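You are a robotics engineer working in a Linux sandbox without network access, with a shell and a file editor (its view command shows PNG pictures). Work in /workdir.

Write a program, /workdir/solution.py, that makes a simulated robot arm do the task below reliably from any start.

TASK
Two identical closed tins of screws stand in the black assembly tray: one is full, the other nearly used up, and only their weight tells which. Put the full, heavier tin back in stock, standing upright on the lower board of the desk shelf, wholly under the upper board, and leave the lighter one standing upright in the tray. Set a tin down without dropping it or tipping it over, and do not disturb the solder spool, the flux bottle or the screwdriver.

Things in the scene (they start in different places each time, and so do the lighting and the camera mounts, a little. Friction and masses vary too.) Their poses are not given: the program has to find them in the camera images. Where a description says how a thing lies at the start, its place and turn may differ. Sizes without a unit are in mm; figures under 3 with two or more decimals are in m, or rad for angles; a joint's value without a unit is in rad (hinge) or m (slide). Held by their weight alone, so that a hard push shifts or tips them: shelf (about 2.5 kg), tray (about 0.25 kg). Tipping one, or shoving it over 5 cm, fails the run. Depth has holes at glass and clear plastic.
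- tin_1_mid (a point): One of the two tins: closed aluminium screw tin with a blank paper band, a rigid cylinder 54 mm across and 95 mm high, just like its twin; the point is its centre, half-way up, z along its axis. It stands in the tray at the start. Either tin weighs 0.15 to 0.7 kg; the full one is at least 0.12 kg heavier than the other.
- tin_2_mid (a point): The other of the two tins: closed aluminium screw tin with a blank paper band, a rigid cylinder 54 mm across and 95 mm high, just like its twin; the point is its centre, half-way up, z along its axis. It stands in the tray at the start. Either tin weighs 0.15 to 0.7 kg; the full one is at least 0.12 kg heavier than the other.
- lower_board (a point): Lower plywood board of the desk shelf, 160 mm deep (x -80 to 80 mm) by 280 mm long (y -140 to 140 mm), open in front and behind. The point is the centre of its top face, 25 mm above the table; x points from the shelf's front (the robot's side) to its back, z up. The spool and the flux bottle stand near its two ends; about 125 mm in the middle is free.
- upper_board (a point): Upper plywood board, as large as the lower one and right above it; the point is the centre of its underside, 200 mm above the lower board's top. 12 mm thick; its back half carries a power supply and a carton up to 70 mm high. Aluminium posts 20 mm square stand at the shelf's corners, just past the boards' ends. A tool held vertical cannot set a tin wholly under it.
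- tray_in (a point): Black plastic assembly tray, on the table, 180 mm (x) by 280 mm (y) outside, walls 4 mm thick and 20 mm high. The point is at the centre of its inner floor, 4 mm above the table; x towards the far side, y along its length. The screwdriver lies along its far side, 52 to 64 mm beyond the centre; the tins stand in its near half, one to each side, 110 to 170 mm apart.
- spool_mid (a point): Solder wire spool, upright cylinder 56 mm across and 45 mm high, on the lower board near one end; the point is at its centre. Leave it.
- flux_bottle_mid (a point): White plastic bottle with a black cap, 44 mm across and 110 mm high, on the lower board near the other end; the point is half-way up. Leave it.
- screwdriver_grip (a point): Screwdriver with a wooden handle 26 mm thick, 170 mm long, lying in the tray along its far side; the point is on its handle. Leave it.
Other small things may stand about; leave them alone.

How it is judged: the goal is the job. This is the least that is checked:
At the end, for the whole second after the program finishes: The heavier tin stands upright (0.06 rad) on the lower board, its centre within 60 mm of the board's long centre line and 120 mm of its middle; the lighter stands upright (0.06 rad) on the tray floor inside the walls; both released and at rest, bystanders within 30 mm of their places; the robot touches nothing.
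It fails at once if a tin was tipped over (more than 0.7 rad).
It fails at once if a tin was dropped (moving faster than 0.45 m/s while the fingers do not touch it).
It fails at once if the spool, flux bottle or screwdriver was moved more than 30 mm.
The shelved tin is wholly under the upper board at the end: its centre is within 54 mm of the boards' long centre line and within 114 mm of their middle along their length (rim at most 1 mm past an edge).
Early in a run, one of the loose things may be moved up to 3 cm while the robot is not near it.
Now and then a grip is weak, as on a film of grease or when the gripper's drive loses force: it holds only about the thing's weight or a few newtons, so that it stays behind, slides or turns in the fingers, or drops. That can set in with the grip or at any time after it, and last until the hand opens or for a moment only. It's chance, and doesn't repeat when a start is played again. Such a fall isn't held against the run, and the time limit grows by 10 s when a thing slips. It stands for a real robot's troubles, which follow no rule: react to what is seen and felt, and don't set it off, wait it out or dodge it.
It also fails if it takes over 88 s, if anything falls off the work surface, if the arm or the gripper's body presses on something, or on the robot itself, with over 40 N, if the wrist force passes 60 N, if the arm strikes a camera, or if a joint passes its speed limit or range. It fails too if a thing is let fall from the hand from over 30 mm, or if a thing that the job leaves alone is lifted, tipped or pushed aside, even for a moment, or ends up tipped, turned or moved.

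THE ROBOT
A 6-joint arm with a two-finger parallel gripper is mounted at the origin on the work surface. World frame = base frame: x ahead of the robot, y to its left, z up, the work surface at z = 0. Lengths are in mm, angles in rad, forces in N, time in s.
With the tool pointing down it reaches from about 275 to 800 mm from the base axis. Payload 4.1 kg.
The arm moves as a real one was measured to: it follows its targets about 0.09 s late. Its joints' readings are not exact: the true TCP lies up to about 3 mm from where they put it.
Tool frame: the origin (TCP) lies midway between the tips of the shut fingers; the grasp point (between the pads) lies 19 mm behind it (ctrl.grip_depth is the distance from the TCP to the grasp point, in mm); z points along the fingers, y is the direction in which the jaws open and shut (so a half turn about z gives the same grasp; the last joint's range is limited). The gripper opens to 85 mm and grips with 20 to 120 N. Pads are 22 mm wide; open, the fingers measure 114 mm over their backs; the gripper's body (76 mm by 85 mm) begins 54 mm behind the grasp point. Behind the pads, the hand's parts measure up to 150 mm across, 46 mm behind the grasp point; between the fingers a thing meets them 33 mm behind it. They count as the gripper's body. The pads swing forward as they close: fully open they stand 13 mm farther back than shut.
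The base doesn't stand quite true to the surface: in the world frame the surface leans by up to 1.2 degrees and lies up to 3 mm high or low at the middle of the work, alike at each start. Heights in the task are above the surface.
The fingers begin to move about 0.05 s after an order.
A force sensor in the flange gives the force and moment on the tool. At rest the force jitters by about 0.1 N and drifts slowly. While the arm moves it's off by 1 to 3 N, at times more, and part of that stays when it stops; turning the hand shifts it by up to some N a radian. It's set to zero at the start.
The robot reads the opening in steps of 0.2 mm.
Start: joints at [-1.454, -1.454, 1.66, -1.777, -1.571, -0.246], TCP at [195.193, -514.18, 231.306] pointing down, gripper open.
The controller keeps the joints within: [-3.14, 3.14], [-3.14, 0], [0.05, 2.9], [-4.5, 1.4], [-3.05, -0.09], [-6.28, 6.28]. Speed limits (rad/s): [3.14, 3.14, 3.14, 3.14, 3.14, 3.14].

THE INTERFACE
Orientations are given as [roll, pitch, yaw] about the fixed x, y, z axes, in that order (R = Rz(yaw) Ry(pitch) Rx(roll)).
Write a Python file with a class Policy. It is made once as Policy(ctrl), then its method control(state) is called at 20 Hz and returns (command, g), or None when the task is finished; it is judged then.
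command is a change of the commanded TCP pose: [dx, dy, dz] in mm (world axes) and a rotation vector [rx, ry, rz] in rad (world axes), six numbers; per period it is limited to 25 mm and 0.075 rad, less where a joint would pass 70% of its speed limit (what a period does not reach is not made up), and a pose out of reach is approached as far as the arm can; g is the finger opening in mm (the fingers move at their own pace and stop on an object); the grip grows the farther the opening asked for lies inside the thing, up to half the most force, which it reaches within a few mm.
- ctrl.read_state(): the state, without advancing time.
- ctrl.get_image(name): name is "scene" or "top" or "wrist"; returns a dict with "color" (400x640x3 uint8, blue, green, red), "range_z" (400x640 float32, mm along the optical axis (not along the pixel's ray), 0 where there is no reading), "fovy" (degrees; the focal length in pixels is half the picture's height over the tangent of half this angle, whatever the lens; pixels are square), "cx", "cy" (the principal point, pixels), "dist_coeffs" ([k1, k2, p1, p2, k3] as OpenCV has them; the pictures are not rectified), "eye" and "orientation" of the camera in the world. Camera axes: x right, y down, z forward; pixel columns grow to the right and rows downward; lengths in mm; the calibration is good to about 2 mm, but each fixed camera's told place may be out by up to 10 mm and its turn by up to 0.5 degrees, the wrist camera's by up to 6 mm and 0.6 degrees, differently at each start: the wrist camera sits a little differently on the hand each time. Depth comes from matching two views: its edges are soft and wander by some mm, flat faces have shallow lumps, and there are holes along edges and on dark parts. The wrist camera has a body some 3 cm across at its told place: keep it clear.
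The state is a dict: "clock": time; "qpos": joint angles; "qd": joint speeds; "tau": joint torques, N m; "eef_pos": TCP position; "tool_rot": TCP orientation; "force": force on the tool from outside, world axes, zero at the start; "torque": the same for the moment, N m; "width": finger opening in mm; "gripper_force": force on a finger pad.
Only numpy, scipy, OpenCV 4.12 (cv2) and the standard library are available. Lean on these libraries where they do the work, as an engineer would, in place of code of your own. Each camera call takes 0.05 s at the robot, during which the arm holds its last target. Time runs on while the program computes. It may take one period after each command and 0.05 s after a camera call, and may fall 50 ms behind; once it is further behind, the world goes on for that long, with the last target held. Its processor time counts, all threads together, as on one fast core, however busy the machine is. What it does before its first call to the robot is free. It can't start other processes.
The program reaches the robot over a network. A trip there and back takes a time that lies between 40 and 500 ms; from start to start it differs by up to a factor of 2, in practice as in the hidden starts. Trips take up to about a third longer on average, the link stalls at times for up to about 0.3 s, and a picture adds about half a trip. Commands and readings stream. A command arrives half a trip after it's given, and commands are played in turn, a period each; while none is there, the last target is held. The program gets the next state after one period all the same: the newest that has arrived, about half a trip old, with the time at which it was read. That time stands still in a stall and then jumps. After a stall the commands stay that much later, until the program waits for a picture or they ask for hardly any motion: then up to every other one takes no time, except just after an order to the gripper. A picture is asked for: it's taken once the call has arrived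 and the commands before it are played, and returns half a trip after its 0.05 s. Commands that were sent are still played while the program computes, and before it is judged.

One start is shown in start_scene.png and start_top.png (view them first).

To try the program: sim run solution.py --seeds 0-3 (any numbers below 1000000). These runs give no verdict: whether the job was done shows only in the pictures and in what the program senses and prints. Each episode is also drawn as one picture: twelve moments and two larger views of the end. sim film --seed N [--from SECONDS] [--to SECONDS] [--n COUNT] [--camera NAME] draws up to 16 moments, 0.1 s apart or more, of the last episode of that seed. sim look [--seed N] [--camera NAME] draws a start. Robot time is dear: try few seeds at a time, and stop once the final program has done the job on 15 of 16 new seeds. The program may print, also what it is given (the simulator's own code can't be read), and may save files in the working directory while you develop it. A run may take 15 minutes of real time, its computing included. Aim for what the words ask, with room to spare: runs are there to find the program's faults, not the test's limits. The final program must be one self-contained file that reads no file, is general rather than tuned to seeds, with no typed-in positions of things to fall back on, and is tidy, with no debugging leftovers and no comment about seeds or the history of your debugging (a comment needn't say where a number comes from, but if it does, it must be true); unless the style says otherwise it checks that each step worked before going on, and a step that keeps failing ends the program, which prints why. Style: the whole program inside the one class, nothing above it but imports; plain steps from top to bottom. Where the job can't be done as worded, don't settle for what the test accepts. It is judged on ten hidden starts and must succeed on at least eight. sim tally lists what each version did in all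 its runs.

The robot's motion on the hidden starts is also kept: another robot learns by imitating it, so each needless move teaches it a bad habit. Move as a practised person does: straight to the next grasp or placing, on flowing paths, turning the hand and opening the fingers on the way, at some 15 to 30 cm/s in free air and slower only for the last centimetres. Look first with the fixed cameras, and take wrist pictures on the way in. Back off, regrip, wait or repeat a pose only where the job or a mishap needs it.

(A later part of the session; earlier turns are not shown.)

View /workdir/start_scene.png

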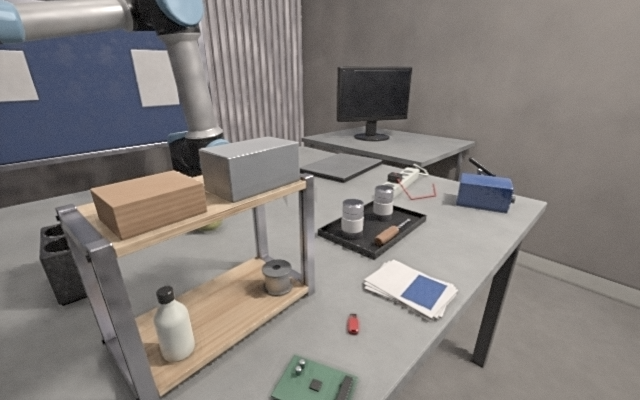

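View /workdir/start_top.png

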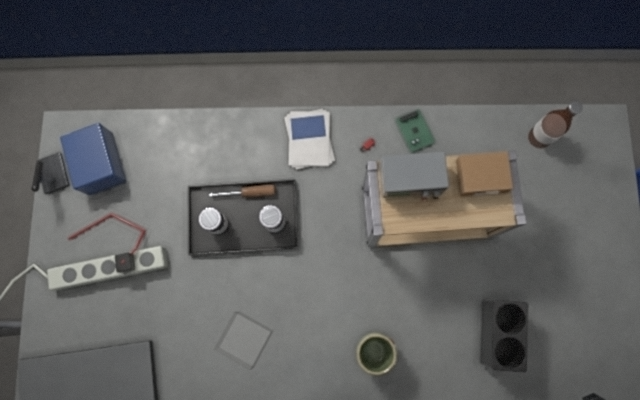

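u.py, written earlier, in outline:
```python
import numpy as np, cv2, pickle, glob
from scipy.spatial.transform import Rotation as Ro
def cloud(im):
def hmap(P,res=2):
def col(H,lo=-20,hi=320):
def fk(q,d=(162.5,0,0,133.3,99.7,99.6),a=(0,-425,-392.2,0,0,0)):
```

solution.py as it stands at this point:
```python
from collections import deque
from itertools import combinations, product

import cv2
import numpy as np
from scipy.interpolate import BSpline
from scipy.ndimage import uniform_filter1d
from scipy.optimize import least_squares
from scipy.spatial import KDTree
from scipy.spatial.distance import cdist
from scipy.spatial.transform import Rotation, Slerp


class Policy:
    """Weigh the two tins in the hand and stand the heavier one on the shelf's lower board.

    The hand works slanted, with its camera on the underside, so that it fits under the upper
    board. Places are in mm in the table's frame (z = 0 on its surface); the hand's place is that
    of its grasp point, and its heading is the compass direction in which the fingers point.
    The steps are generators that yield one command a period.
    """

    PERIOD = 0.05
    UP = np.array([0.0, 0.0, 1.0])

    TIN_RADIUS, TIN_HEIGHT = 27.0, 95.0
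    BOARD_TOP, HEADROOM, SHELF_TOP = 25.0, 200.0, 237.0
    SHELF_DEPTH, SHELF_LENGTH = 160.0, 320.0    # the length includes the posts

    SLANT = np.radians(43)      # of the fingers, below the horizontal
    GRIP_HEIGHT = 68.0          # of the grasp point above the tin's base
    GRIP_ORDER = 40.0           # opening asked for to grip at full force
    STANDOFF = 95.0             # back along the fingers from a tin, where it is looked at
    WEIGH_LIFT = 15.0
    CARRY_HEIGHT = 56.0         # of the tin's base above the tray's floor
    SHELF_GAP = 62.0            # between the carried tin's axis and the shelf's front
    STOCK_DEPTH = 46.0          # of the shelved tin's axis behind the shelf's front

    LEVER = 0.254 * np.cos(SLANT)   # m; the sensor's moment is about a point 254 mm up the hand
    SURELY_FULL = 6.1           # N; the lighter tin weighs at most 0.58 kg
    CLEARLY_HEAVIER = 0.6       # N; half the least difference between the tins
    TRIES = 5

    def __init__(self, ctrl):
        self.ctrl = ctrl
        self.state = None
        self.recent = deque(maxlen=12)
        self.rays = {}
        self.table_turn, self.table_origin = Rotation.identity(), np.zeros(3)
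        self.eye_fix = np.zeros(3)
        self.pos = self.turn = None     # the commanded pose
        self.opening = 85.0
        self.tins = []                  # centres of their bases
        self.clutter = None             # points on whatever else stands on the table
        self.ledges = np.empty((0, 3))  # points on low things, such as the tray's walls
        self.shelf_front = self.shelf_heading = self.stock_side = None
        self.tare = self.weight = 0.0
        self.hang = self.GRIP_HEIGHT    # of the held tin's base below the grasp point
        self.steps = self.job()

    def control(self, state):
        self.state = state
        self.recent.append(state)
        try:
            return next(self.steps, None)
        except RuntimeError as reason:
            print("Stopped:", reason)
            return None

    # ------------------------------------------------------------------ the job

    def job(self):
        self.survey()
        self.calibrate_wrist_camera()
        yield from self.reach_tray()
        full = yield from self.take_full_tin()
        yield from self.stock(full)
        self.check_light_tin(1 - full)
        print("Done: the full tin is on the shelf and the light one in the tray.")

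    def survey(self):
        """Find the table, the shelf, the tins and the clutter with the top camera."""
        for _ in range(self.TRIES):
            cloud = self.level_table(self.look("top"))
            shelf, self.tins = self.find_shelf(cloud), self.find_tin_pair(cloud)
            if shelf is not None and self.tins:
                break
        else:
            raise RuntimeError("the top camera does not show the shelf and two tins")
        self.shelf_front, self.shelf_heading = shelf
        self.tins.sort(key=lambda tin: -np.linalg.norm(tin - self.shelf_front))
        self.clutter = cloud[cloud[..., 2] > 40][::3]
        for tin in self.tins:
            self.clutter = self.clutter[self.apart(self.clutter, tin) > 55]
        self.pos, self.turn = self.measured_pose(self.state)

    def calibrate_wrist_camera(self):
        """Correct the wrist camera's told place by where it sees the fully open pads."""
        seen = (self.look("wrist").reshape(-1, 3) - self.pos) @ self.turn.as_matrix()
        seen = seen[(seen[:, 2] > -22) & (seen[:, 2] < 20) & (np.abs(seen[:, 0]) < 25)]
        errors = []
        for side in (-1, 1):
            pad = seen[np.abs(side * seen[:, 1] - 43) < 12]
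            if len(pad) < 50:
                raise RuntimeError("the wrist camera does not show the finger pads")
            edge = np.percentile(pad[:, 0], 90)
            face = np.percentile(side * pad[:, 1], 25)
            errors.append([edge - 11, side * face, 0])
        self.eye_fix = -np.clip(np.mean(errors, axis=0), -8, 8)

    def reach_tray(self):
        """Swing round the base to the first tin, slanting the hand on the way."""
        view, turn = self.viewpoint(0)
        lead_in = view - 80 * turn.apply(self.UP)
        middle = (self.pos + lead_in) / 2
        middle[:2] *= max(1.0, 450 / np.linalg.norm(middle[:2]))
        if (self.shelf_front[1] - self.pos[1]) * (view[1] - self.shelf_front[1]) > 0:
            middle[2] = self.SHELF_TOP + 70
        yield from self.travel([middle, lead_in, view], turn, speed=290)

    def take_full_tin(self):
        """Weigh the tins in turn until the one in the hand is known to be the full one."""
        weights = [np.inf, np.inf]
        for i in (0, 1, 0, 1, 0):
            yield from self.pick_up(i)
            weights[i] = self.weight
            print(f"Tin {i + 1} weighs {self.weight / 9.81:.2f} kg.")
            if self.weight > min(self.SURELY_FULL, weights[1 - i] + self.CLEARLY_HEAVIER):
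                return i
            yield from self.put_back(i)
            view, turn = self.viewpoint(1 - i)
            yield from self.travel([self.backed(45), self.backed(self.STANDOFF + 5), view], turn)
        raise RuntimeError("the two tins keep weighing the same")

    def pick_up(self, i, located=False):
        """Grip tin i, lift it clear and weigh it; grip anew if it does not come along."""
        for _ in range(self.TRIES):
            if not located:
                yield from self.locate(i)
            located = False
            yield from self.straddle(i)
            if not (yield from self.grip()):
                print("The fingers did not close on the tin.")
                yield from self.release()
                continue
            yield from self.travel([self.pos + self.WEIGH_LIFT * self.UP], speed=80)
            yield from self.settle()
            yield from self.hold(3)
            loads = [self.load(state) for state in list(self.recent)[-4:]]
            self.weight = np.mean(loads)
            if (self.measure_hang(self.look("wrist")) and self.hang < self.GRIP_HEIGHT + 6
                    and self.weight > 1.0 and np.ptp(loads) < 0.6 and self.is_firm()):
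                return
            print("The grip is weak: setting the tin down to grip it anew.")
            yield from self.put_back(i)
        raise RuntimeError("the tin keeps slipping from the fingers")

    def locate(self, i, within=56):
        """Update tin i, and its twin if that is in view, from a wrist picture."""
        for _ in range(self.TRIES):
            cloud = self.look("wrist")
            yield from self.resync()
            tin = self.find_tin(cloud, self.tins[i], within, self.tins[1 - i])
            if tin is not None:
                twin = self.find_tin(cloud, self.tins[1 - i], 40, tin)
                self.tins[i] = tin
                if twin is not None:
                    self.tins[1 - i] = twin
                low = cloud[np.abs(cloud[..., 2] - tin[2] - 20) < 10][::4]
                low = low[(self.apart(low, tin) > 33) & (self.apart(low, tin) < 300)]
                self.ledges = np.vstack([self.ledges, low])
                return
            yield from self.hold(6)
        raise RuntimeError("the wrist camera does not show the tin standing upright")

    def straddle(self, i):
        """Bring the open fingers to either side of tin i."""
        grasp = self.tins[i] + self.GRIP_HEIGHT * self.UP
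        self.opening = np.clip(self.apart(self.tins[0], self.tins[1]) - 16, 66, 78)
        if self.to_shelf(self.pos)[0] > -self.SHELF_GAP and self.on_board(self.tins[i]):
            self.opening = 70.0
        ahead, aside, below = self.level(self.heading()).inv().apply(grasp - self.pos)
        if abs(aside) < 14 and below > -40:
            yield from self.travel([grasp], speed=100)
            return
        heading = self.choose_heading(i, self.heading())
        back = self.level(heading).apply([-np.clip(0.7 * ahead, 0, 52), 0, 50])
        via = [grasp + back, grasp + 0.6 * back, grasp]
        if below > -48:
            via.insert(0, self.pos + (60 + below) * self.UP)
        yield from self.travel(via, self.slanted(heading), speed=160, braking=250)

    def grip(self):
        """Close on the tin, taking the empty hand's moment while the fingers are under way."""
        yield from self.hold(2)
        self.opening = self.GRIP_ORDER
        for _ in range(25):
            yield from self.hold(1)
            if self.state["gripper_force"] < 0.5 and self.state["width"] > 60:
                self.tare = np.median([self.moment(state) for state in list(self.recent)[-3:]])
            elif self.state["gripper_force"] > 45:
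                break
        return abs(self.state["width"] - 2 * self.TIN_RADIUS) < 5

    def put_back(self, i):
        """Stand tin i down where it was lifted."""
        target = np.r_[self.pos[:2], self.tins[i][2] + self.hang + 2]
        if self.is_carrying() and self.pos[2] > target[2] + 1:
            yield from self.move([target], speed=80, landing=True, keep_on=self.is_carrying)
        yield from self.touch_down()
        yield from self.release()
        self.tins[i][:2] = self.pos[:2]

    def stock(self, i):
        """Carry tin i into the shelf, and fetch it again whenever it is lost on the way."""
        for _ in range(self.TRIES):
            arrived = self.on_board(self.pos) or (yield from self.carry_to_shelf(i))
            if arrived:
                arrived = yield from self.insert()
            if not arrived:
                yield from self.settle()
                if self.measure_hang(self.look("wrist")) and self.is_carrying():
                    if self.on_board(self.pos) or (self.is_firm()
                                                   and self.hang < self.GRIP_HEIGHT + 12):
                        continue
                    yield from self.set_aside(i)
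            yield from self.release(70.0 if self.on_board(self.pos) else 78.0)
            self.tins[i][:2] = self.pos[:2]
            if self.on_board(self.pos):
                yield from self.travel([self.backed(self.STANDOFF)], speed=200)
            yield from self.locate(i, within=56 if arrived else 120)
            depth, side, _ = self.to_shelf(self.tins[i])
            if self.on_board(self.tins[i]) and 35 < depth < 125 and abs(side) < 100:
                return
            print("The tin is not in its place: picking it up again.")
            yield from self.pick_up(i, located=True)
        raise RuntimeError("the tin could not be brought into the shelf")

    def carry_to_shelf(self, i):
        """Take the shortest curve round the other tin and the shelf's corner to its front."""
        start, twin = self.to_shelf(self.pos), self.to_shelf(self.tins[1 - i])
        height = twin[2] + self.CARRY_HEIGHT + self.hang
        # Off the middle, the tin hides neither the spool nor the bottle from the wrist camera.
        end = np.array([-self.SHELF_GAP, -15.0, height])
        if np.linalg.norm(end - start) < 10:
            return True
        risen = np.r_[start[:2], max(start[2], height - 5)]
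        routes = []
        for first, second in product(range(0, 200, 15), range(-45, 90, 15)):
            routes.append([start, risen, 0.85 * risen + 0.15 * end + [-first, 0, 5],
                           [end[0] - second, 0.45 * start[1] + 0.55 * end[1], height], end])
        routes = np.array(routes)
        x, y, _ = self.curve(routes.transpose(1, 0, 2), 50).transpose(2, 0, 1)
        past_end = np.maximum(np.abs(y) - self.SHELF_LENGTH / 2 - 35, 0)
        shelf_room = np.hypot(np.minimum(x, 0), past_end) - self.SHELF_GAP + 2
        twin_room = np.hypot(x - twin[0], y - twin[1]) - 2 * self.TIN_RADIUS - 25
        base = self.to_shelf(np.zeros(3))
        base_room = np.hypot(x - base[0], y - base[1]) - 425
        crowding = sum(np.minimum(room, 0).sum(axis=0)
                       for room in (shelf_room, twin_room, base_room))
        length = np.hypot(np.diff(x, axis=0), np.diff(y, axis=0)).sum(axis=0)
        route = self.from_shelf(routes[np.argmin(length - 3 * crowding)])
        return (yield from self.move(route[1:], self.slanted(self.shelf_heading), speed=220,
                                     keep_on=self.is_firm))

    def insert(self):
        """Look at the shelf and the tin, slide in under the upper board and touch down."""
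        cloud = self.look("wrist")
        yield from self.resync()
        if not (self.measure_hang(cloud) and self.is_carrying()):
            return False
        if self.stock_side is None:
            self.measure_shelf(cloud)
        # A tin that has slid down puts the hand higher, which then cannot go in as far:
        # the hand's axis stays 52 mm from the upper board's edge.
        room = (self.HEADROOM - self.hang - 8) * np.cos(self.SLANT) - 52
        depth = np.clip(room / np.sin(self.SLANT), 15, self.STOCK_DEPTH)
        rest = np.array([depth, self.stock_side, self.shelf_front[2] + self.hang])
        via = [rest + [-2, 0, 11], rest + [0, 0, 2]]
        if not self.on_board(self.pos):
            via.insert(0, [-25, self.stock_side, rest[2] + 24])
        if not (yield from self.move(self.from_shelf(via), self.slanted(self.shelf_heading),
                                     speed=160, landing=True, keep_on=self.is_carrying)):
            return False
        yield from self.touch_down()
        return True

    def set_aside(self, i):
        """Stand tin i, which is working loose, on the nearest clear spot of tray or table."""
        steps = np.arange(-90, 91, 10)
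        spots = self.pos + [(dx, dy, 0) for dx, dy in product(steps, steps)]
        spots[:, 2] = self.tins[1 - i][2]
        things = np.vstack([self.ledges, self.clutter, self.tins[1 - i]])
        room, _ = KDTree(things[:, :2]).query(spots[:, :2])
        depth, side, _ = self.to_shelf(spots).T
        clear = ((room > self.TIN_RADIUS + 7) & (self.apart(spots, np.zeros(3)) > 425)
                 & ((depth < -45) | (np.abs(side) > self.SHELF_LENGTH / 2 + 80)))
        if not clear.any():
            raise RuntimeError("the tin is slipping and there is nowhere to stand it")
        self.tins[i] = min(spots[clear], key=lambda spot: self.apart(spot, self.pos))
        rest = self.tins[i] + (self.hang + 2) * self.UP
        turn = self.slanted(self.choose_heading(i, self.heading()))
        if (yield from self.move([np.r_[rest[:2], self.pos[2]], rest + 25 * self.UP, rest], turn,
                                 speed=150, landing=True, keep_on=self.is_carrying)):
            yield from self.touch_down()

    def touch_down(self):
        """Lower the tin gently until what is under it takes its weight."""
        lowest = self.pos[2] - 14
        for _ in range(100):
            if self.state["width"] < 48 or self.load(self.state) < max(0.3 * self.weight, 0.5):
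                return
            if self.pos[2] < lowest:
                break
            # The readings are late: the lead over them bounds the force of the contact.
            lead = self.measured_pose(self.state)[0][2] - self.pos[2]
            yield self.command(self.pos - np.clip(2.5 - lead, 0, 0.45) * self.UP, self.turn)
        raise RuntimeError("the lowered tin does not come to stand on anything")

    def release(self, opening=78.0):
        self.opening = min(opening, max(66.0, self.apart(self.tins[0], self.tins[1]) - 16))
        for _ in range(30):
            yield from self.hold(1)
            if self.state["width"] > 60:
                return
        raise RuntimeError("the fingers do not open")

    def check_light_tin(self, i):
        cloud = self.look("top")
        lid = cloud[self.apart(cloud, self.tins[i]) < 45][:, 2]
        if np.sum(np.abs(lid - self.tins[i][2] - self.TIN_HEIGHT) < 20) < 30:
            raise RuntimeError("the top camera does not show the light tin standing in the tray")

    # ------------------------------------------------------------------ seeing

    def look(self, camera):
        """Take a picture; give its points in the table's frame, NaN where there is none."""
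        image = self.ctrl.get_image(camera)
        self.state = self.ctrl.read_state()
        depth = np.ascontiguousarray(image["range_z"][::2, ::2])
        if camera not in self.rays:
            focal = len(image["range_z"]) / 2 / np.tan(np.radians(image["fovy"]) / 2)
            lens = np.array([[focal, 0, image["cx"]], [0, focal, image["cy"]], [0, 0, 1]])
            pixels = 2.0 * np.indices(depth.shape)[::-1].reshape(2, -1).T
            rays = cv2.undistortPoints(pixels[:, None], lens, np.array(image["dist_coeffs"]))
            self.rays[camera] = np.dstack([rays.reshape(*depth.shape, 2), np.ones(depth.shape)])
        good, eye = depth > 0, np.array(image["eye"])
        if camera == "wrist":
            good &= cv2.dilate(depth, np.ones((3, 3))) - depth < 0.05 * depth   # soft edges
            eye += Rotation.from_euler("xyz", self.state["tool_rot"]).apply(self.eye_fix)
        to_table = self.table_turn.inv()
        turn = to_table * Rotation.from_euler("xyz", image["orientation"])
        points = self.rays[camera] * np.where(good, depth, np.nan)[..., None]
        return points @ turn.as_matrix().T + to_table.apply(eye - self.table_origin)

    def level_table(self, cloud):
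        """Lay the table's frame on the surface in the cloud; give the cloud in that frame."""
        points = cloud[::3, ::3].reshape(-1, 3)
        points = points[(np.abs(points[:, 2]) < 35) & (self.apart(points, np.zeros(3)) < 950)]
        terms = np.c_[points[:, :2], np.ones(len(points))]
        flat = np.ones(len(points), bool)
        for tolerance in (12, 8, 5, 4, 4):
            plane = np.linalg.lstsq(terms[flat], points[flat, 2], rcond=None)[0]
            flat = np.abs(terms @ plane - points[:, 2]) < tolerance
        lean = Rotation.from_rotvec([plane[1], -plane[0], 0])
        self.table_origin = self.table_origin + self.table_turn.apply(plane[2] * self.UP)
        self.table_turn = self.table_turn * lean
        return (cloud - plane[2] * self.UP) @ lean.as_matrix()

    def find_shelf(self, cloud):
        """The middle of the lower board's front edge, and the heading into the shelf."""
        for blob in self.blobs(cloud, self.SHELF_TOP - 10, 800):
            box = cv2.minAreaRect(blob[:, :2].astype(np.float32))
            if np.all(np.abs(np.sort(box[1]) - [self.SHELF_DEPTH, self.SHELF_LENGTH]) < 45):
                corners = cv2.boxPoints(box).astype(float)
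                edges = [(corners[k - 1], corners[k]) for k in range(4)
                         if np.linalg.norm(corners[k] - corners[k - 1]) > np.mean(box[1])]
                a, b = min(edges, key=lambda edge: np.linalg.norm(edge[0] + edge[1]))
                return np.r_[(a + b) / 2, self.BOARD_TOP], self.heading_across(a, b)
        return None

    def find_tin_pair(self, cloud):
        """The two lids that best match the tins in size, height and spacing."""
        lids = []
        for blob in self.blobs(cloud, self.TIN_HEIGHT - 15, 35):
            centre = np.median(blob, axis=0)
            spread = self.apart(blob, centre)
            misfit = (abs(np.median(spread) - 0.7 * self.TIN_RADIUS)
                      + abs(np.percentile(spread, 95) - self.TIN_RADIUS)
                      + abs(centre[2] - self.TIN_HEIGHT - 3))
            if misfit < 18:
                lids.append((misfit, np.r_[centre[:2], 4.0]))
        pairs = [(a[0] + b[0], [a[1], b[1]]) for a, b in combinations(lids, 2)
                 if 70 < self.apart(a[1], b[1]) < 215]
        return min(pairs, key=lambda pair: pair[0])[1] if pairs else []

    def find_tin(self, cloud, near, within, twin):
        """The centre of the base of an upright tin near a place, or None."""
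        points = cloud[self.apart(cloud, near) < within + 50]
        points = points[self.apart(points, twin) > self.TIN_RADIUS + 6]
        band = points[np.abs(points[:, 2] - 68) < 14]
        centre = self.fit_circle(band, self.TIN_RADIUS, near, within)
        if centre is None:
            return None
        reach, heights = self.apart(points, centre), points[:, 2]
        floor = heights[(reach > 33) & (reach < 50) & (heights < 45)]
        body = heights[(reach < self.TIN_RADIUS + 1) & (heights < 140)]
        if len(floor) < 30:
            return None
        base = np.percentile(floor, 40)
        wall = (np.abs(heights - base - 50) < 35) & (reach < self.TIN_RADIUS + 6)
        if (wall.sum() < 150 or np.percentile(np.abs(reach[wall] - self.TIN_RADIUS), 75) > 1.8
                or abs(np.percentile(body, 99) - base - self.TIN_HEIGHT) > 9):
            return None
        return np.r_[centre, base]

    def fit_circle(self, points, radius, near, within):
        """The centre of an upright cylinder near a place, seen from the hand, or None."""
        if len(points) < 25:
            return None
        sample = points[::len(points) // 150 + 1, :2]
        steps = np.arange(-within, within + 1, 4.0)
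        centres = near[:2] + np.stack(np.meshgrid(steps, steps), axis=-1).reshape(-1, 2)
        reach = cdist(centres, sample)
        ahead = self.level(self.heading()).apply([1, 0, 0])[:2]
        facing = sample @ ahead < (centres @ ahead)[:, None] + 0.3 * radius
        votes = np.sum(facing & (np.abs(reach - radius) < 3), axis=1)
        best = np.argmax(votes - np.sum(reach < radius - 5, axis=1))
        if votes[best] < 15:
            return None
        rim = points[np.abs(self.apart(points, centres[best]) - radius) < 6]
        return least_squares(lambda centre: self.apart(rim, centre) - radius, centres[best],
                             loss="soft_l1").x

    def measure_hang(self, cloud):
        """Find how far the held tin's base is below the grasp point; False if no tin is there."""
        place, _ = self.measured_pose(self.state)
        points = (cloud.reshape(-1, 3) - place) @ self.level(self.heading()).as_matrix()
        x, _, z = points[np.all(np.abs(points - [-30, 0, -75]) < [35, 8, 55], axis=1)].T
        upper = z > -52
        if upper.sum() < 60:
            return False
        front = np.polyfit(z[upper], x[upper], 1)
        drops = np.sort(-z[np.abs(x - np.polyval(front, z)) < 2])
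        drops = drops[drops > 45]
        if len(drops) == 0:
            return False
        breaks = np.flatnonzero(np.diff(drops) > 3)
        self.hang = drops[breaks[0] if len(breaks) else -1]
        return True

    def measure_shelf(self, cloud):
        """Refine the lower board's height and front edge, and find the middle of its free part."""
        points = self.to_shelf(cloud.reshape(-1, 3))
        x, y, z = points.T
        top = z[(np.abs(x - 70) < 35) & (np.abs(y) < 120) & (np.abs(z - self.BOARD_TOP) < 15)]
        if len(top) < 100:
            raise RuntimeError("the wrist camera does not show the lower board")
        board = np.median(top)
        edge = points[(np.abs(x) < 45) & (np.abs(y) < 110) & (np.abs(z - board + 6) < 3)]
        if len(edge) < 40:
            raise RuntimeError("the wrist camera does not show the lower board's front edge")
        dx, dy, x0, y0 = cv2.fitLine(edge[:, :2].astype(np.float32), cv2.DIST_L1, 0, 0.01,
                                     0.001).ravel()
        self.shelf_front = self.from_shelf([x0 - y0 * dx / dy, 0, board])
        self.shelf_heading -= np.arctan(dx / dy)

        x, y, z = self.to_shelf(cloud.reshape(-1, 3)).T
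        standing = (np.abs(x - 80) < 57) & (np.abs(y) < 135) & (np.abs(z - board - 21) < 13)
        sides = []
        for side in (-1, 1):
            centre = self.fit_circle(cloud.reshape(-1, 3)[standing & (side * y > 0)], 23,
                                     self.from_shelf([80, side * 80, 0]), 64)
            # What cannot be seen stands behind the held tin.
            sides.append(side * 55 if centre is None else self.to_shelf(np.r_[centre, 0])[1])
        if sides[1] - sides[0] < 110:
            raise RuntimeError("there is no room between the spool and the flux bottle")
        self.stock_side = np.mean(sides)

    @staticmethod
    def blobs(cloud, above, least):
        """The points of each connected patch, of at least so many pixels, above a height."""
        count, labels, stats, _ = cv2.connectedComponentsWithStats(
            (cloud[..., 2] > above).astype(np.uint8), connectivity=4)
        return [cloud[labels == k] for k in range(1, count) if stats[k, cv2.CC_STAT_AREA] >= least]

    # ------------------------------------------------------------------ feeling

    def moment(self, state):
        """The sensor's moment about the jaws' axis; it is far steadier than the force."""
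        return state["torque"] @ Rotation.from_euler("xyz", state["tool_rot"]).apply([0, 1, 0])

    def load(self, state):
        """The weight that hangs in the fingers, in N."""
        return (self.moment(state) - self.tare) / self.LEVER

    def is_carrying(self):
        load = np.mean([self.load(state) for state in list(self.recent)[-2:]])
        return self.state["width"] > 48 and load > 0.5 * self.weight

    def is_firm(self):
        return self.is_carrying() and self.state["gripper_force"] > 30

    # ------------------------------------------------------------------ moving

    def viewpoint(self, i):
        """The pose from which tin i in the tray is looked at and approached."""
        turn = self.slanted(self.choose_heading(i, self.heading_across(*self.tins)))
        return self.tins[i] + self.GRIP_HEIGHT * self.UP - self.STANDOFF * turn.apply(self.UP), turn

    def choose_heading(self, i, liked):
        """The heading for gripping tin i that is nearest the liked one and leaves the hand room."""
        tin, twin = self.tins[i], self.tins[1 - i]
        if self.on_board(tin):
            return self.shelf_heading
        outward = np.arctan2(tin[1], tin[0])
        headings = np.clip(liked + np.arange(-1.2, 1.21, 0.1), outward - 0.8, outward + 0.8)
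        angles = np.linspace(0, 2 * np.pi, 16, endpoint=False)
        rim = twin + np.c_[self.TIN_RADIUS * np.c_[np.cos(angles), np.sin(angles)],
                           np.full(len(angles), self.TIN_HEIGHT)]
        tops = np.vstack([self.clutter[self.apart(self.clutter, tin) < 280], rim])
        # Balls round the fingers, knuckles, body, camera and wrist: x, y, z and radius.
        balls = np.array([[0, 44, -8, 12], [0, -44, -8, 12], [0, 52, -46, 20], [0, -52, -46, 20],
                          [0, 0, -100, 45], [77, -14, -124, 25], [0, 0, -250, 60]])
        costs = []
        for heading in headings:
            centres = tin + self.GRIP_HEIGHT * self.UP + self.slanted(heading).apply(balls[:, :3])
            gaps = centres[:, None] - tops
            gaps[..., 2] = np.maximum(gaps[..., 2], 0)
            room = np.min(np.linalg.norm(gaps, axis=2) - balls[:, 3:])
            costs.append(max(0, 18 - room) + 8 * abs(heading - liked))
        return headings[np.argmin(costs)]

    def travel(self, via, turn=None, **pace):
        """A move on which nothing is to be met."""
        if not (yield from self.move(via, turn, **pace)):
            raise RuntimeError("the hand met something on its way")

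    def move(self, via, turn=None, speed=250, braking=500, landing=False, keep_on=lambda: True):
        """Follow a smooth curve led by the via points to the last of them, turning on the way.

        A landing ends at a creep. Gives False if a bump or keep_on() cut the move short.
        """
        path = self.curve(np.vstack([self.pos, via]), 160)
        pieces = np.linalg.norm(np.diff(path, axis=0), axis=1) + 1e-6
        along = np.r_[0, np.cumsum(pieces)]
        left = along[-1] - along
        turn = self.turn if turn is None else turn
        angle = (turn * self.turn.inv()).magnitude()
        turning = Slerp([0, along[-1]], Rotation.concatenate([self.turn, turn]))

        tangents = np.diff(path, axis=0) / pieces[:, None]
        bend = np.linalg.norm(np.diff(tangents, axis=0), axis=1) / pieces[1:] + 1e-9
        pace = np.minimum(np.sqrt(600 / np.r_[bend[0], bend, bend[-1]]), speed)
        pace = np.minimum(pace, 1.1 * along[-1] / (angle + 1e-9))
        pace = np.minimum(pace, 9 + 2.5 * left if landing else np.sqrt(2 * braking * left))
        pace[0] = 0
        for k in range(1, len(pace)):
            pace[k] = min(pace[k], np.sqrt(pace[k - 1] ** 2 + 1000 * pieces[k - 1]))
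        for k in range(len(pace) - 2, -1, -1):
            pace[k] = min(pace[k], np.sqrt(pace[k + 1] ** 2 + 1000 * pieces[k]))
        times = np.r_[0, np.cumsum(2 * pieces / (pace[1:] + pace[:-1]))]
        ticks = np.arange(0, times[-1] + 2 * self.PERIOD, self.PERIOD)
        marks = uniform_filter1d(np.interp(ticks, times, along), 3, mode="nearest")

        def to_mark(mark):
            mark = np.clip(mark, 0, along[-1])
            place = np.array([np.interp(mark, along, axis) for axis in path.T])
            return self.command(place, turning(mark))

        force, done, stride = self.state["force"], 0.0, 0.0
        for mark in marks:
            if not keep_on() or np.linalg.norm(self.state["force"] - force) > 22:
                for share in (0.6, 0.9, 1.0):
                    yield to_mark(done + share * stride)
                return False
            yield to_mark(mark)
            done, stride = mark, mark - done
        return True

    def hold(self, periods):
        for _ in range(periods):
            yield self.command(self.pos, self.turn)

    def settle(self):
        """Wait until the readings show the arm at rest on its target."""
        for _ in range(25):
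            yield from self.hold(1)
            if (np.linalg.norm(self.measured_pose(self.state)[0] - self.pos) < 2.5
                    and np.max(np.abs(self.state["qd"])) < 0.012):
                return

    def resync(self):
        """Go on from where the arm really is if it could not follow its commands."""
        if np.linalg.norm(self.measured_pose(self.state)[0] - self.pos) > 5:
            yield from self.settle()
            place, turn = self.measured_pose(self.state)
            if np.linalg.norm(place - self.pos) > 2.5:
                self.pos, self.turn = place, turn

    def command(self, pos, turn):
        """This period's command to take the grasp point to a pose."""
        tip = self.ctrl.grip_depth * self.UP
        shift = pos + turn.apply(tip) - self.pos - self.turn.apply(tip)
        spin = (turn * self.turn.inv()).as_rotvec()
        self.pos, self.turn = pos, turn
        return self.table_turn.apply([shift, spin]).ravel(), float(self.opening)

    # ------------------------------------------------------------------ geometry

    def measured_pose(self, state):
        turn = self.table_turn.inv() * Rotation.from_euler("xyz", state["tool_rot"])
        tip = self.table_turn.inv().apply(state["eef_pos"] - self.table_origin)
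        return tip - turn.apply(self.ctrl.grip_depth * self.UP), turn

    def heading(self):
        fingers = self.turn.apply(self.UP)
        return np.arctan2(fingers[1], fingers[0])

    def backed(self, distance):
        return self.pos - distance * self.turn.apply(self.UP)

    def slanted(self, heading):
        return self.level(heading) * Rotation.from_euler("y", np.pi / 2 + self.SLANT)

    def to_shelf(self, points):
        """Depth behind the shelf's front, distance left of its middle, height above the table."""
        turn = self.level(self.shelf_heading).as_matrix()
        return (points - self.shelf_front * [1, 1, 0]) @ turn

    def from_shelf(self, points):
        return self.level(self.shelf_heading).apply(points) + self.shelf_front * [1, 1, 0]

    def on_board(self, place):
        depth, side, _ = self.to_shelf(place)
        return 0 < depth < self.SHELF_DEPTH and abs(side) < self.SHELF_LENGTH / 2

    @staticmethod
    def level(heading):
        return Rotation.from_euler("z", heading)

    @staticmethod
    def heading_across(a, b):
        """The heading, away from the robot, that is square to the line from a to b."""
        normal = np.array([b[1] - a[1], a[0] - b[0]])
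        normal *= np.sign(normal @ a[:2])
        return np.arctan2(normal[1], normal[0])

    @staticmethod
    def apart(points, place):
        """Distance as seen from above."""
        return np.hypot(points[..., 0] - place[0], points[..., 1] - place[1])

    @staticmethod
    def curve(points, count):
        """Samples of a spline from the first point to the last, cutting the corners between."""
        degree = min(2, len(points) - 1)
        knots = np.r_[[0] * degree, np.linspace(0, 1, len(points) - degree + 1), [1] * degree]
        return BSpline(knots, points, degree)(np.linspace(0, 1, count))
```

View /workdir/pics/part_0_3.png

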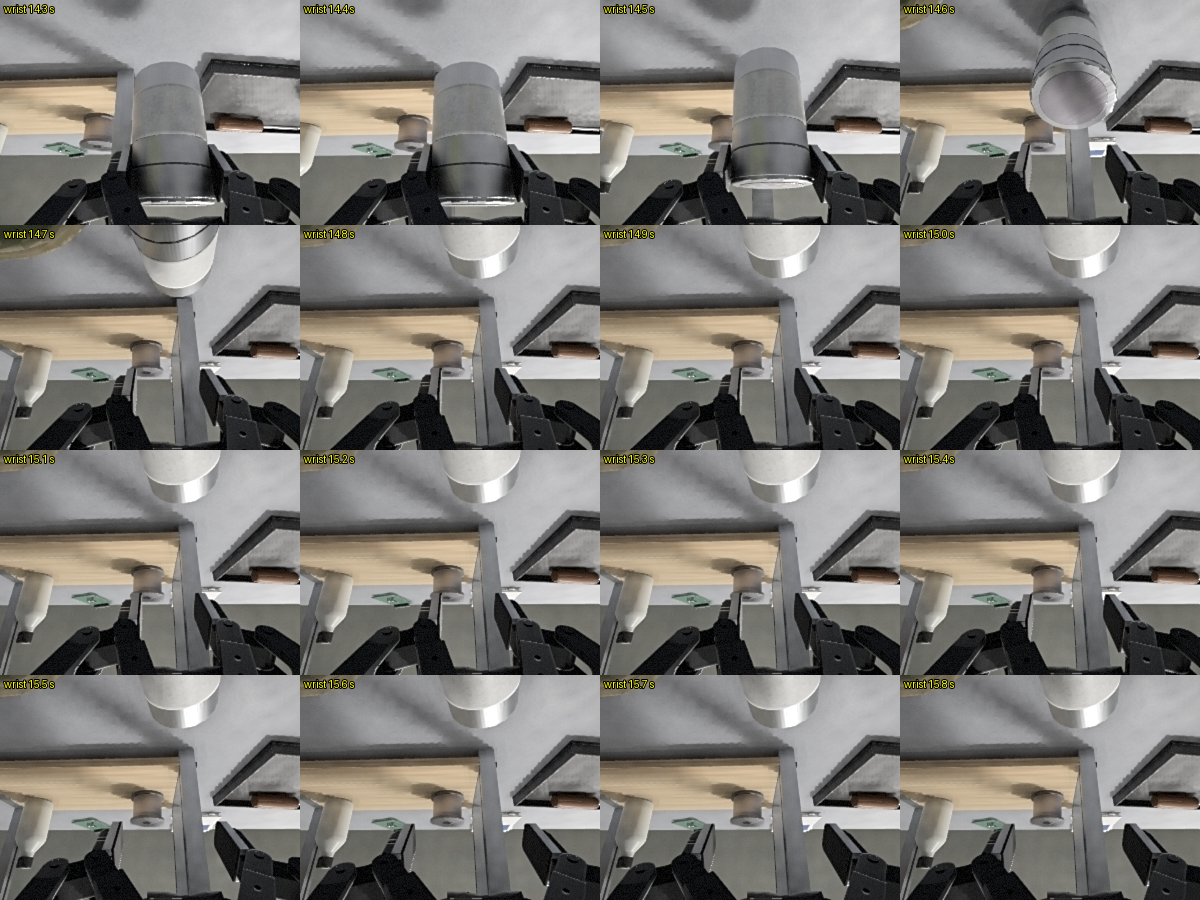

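```bash
cd /workdir; sim film --seed 3 --from 14.44 --to 14.74 --n 4 --camera wrist;  sim film --seed 3 --from 14.46 --to 14.76 --n 4 --camera scene; python3 -c "
import cv2,numpy as np
a=cv2.imread('pics/part_2_3.png');b=cv2.imread('pics/part_3_3.png');print(a.shape,b.shape)
w=b.shape[1]//4;h=b.shape[0]
c=np.hstack([cv2.resize(b[int(h*.35):int(h*.7),i*w+int(w*.33):i*w+int(w*.58)],(w,int(h*1.4)),interpolation=cv2.INTER_CUBIC) for i in range(4)])
cv2.imwrite('m1.png',cv2.resize(np.vstack([a,c]),None,fx=1.5,fy=1.5))"
```

View /workdir/m1.png

```text
picture: /workdir/pics/part_2_3.png
picture: /workdir/pics/part_3_3.png
(900, 1200, 3) (900, 1200, 3)
```

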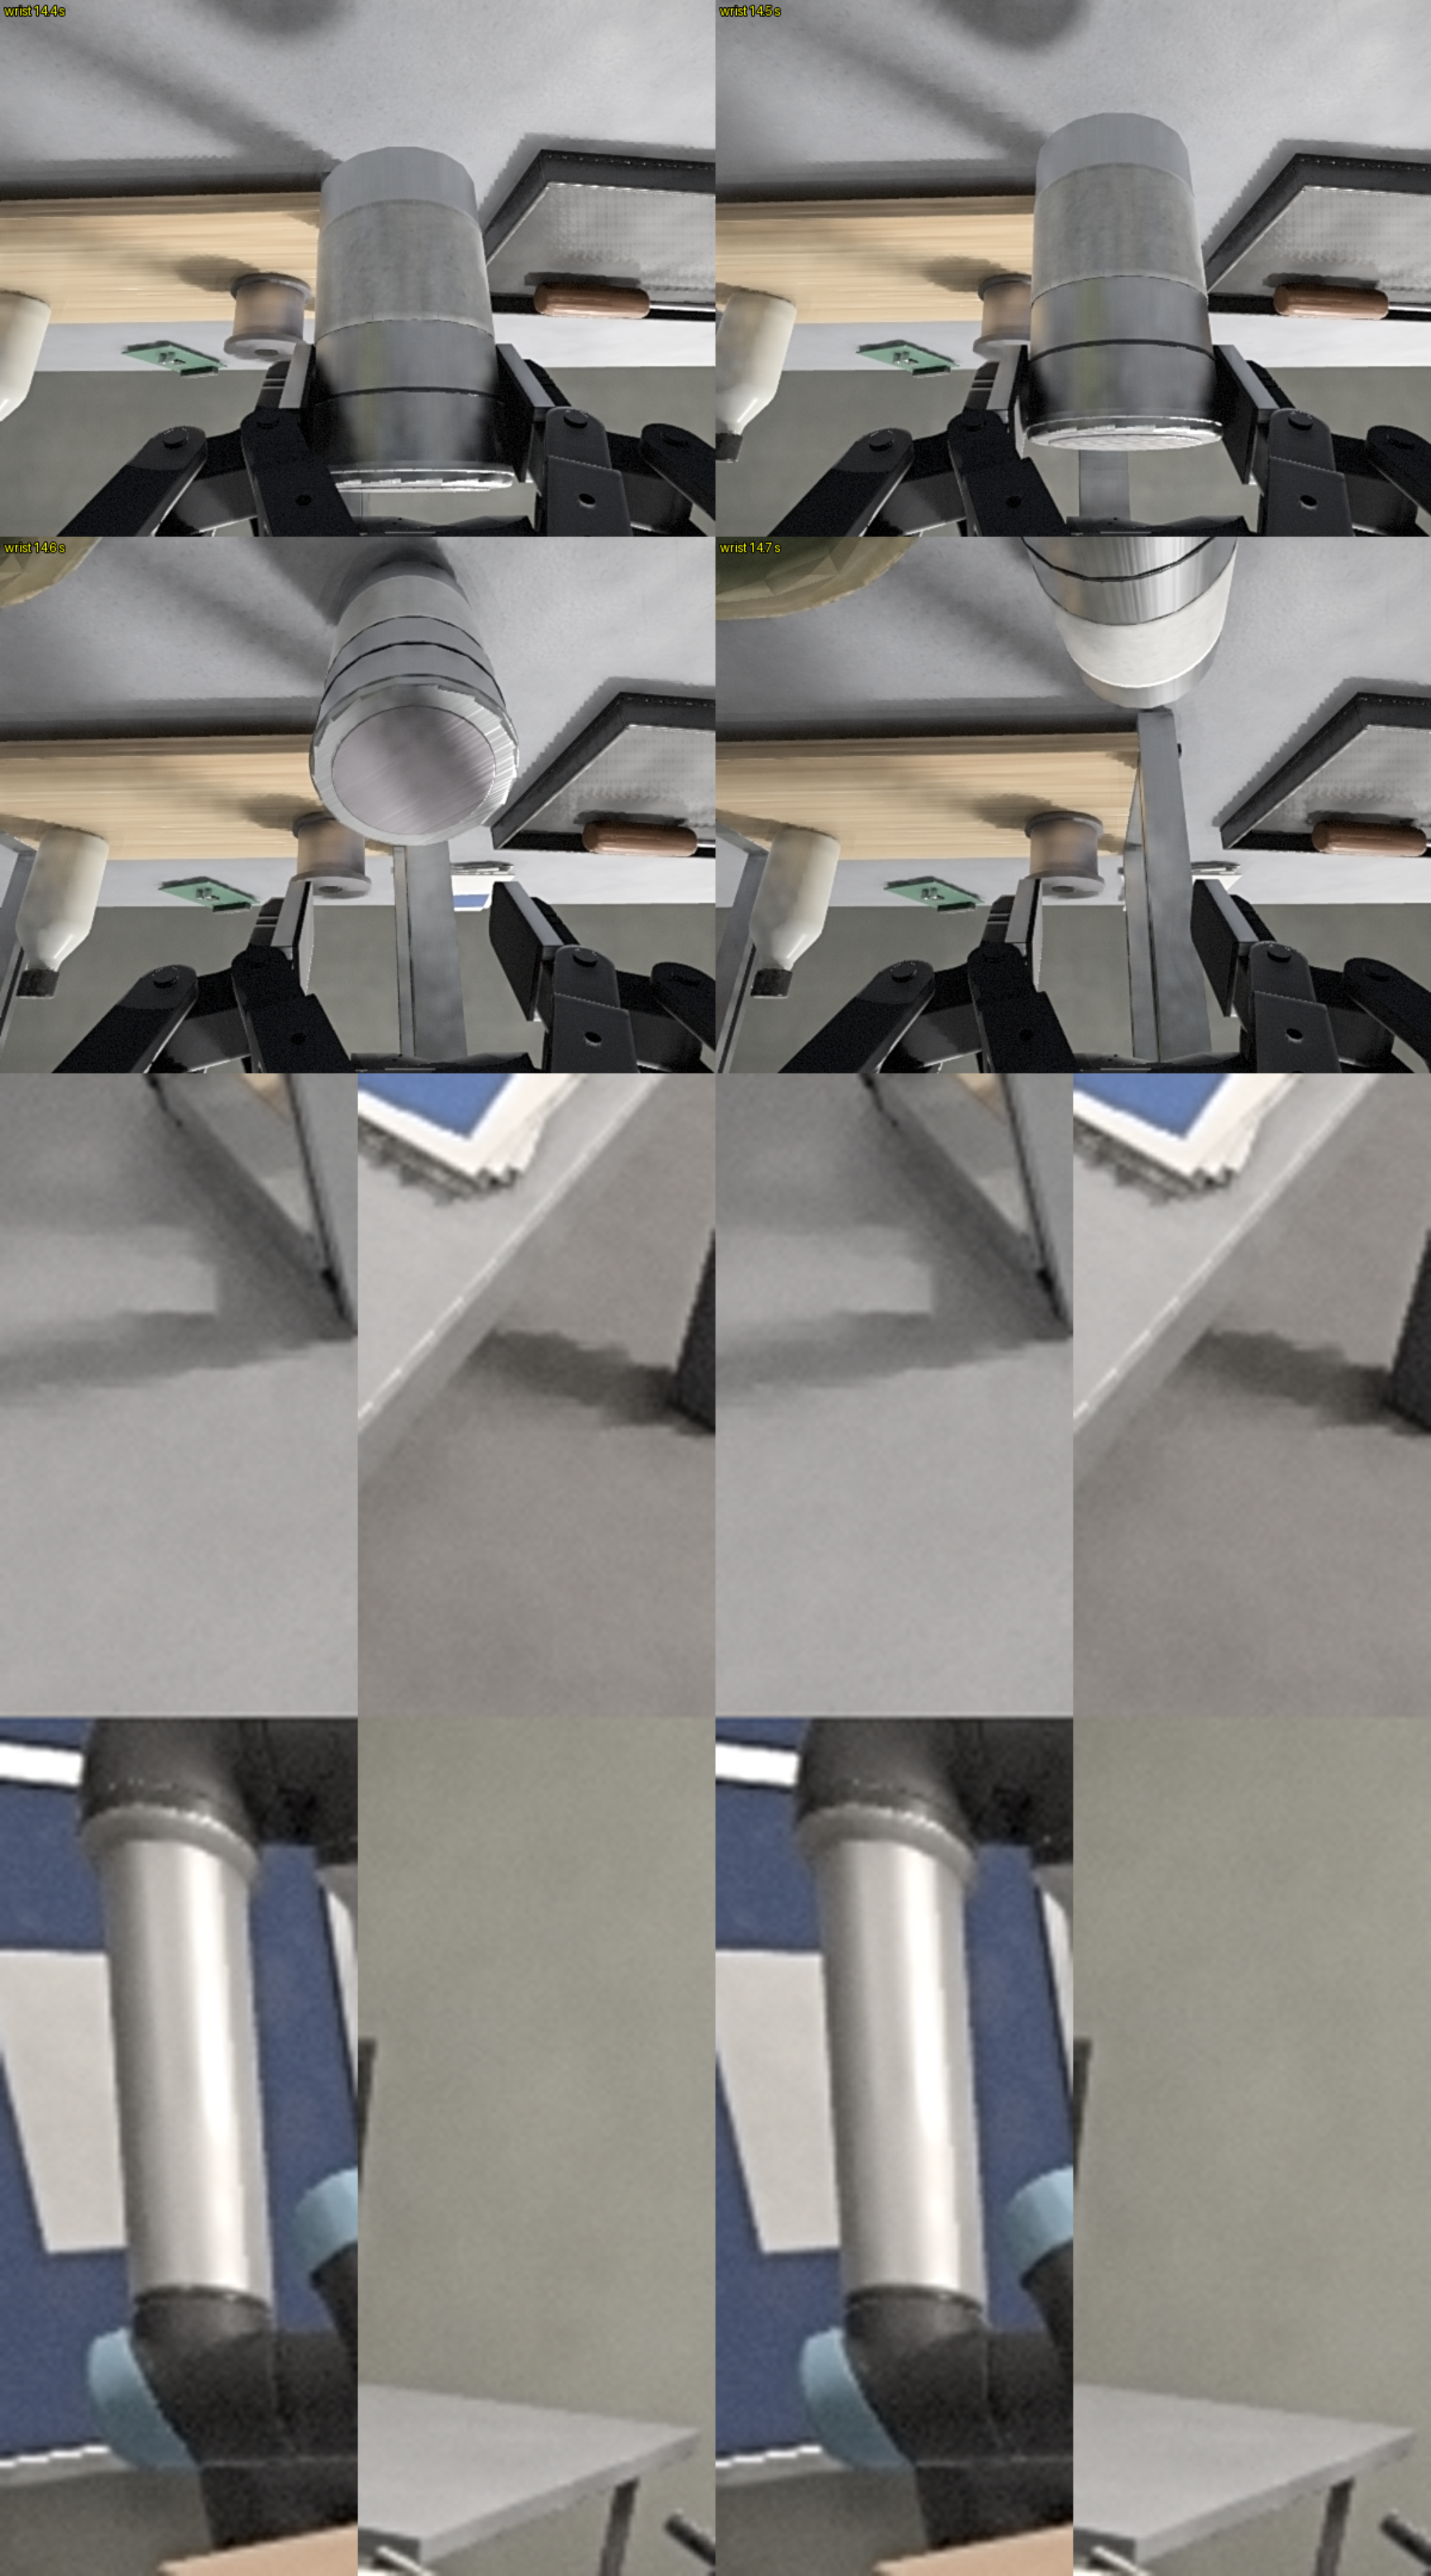

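```bash
cd /workdir; python3 - <<'E'
s=open('solution.py').read()
def R(a,b):
    global s
    assert s.count(a)==1,(s.count(a),a); s=s.replace(a,b)
def B(a,b,new):
    global s
    i=s.index(a);j=s.index(b,i);s=s[:i]+new+s[j:]
R("CARRY_HEIGHT = 56.0         # of the tin's base above the tray's floor","CARRY_HEIGHT = 29.0         # of the tin's base above the tray's floor")
R("    GRIP_HEIGHT = 68.0 ","    CAMERA = np.array([77.0, -14.0, -124.0])    # from the grasp point, in the tool's axes\n    GRIP_HEIGHT = 68.0 ")
R("[0, 0, -100, 45], [77, -14, -124, 25],","[0, 0, -100, 45], [*self.CAMERA, 25],")
B("    def stock(self, i):","    def carry_to_shelf",'''    def stock(self, i):
        """Carry tin i into the shelf, and fetch it again whenever it is lost on the way."""
        for _ in range(self.TRIES):
            arrived = self.on_board(self.pos) or (yield from self.carry_to_shelf(i))
            arrived = arrived and (yield from self.insert())
            if not arrived and (yield from self.secure(i)):
                continue
            yield from self.release()
            self.tins[i][:2] = self.pos[:2]
            if self.on_board(self.pos):
                yield from self.travel([self.backed(self.STANDOFF)], speed=200)
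            yield from self.locate(i, within=56 if arrived else 120)
            depth, side, _ = self.to_shelf(self.tins[i])
            if 34 < depth < self.SHELF_DEPTH - 34 and abs(side) < 100:
                return
            print("The tin is not in its place: picking it up again.")
            yield from self.pick_up(i, located=True)
        raise RuntimeError("the tin could not be brought into the shelf")

''')
B("        height = twin[2] + self.CARRY_HEIGHT","        x, y, _ = self.curve",'''        height = twin[2] + self.CARRY_HEIGHT + self.hang
        # Off the middle, the tin hides neither the spool nor the bottle from the wrist camera.
        end = np.array([-self.SHELF_GAP, -15.0, height + 11])
        risen = np.r_[start[:2], max(start[2], height + 2)]
        routes = np.array([[start, risen,
                            [0.85 * start[0] + 0.15 * end[0] - first,
                             0.85 * start[1] + 0.15 * end[1], height],
                            [end[0] - second, 0.45 * start[1] + 0.55 * end[1], height], end]
                           for first, second in product(range(0, 200, 15), range(-45, 90, 15))])
''')
R('''        return (yield from self.move(route[1:], self.slanted(self.shelf_heading), speed=220,
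                                     keep_on=self.is_firm))
''','''        # The tin is carried low, but the camera behind it has to pass over the clutter.
        turn = self.slanted(self.shelf_heading)
        camera = self.curve(route, 40) + turn.apply(self.CAMERA)
        passed = self.clutter[cdist(self.clutter[:, :2], camera[:, :2]).min(axis=1) < 35, 2]
        passed = passed[passed < self.SHELF_TOP - 50]
        if len(passed):
            lowest = np.percentile(passed, 95) + 38 - turn.apply(self.CAMERA)[2]
            route[:, 2] = np.maximum(route[:, 2], lowest)
        return (yield from self.move(route[1:], turn, speed=200, keep_on=self.is_firm))
''')
R("[-25, self.stock_side, rest[2] + 24]","[-15, self.stock_side, rest[2] + 20]")
R('''    def set_aside(self, i):''','''    def secure(self, i):
        """After a slip or a bump: True if tin i can be carried on, else it is left standing."""
        print("The tin slipped or met something.")
        yield from self.settle()
        if not (self.measure_hang(self.look("wrist")) and self.state["width"] > 48):
            return False
        if self.on_board(self.pos):
            if self.to_shelf(self.pos)[0] < 15 and not self.is_carrying():
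                yield from self.travel([self.pos + 8 * self.UP], speed=60)
                yield from self.settle()
            return self.is_carrying()
        if self.is_firm() and self.hang < self.GRIP_HEIGHT + 8:
            return True
        yield from self.set_aside(i)
        return False

    def set_aside(self, i):''')
B("        clear = ((room","    def touch_down",'''        clear = ((room > self.TIN_RADIUS + 5) & (self.apart(spots, np.zeros(3)) > 420)
                 & ((depth < -35) | (np.abs(side) > self.SHELF_LENGTH / 2 + 80)))
        if not clear.any():
            raise RuntimeError("the tin is slipping and there is nowhere to stand it")
        self.tins[i] = min(spots[clear], key=lambda spot: self.apart(spot, self.pos))
        standing = self.pos[2] - self.hang < self.tins[i][2] + 6 and not self.is_carrying()
        if not standing:
            turn = self.slanted(self.choose_heading(i, self.heading()))
            yield from self.travel([np.r_[self.tins[i][:2], self.pos[2]]], turn, speed=100)
            yield from self.put_back(i)

''')
R('"""Stand tin i down where it was lifted."""','"""Stand tin i on the floor right under it and let go."""')
R('''    def release(self, opening=78.0):
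        self.opening = min(opening, max(66.0, self.apart(self.tins[0], self.tins[1]) - 16))
        for _ in range(30):
            yield from self.hold(1)
            if self.state["width"] > 60:
                return
''','''    def release(self):
        self.opening = self.room_to_open(self.pos)
        for _ in range(30):
            yield from self.hold(1)
            if self.state["width"] > 60:
                return
''')
R('''        self.opening = np.clip(self.apart(self.tins[0], self.tins[1]) - 16, 66, 78)
        if self.to_shelf(self.pos)[0] > -self.SHELF_GAP and self.on_board(self.tins[i]):
            self.opening = 70.0
''','''        self.opening = self.room_to_open(grasp)
''')
R('''    def viewpoint(self, i):''','''    def room_to_open(self, place):
        """How far the fingers open round a tin at a place, sparing its neighbours."""
        return 70.0 if self.on_board(place) else np.clip(self.apart(*self.tins) - 16, 66, 78)

    def viewpoint(self, i):''')
B("        floor = heights[(reach > 33)","        return np.r_[centre, base]",'''        base = np.percentile(heights[(reach < self.TIN_RADIUS + 3) & (heights < 140)], 99)
        base -= self.TIN_HEIGHT
        floor = heights[(reach > 33) & (reach < 50) & (np.abs(heights - base) < 7)]
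        wall = reach[(np.abs(heights - base - 50) < 35) & (reach < self.TIN_RADIUS + 6)]
        if (len(floor) < 30 or len(wall) < 150
                or np.percentile(np.abs(wall - self.TIN_RADIUS), 75) > 1.8):
            return None
''')
R("return np.r_[centre, base]","return np.r_[centre, np.median(floor)]")
R('''        depth, side, _ = self.to_shelf(place)
        return 0 < depth''','''        """Whether a tin at this place is over the lower board, at least in part."""
        depth, side, _ = self.to_shelf(place)
        return -22 < depth''')
R('''        turning = Slerp([0, along[-1]], Rotation.concatenate([self.turn, turn]))
''','''        turning = Slerp([0, along[-1]], Rotation.concatenate([self.turn, turn]))
''')
open('solution.py','w').write(s)
E
cat > off2.py <<'E'
from u import *
import sys
from solution import Policy
np.set_printoptions(precision=1,suppress=True,linewidth=200)
class C:
    grip_depth=18.7
    def get_image(s,n): return s.im
    def read_state(s): return s.st
for f in sys.argv[1:]:
    d=pickle.load(open(f,'rb'));c=C();p=Policy(c);print(f)
    for k,(n,im,st,tag) in enumerate(d['ims']):
        c.im=im;c.st=st;p.state=st
        if k==0:
            p.survey();m=p.clutter[(p.apart(p.clutter,[300,-95])<60),2];print(' mug',np.percentile(m,[90,95,100]));continue
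        if k==1: p.calibrate_wrist_camera();continue
        if n=='top': continue
        p.pos,p.turn=p.measured_pose(st);W=p.look(n)
        if 'locate' in tag:
            near=p.pos+p.level(p.heading()).apply([50,0,0]);t=p.find_tin(W,near,56,near+500)
            if t is None: print(tag,None);continue
            r=p.apart(W,t);h=W[...,2]-t[2]
            print(' ',tag,t,'top %.1f'%np.percentile(h[(r<30)&(h<120)],99),'wall %.1f'%np.percentile(np.r_[0,h[(r>40)&(r<75)&(h>8)&(h<21)]],90))
E
python3 off2.py data/r_*.pkl
cat > f1.txt <<'E'
CASES={42554:('carry_to_shelf',28,'drop'),39805:('carry_to_shelf',36,'feel'),41297:('insert',13,'drop'),43548:('carry_to_shelf',24,'weak')}
_firm=Base.is_firm
Base.is_firm=lambda s:_firm(s) and not (s.fault is not None and s.fault>0 and s.mode=='feel')
def FAULT(s,r):
    tag,when,s.mode=CASES[int(s.ims[0][1]['eye'][0]*100)]
    if tag in s.stack() and s.fault is None:
        s.tk+=1
        if s.tk==when: s.fault=0;print('FAULT',s.mode,s.state['clock'],s.pos.round())
    if s.fault is not None and s.fault>=0:
        s.fault+=1
        if s.opening>60: s.fault=-1;return r
        if s.mode=='drop' and s.fault<5: return r[0],56.
        if s.mode=='weak': return r[0],54.3
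    return r
E
```

```text
data/r_39805.pkl
 mug [87.4 87.7 89.3]
data/r_39993.pkl
 mug [85.8 87.5 89.8]
data/r_41009.pkl
 mug [89.  90.7 95.7]
data/r_41297.pkl
 mug [83.4 86.2 87. ]
data/r_42554.pkl
 mug [87.8 90.5 94.1]
data/r_43548.pkl
 mug [82.1 85.2 91.1]
```

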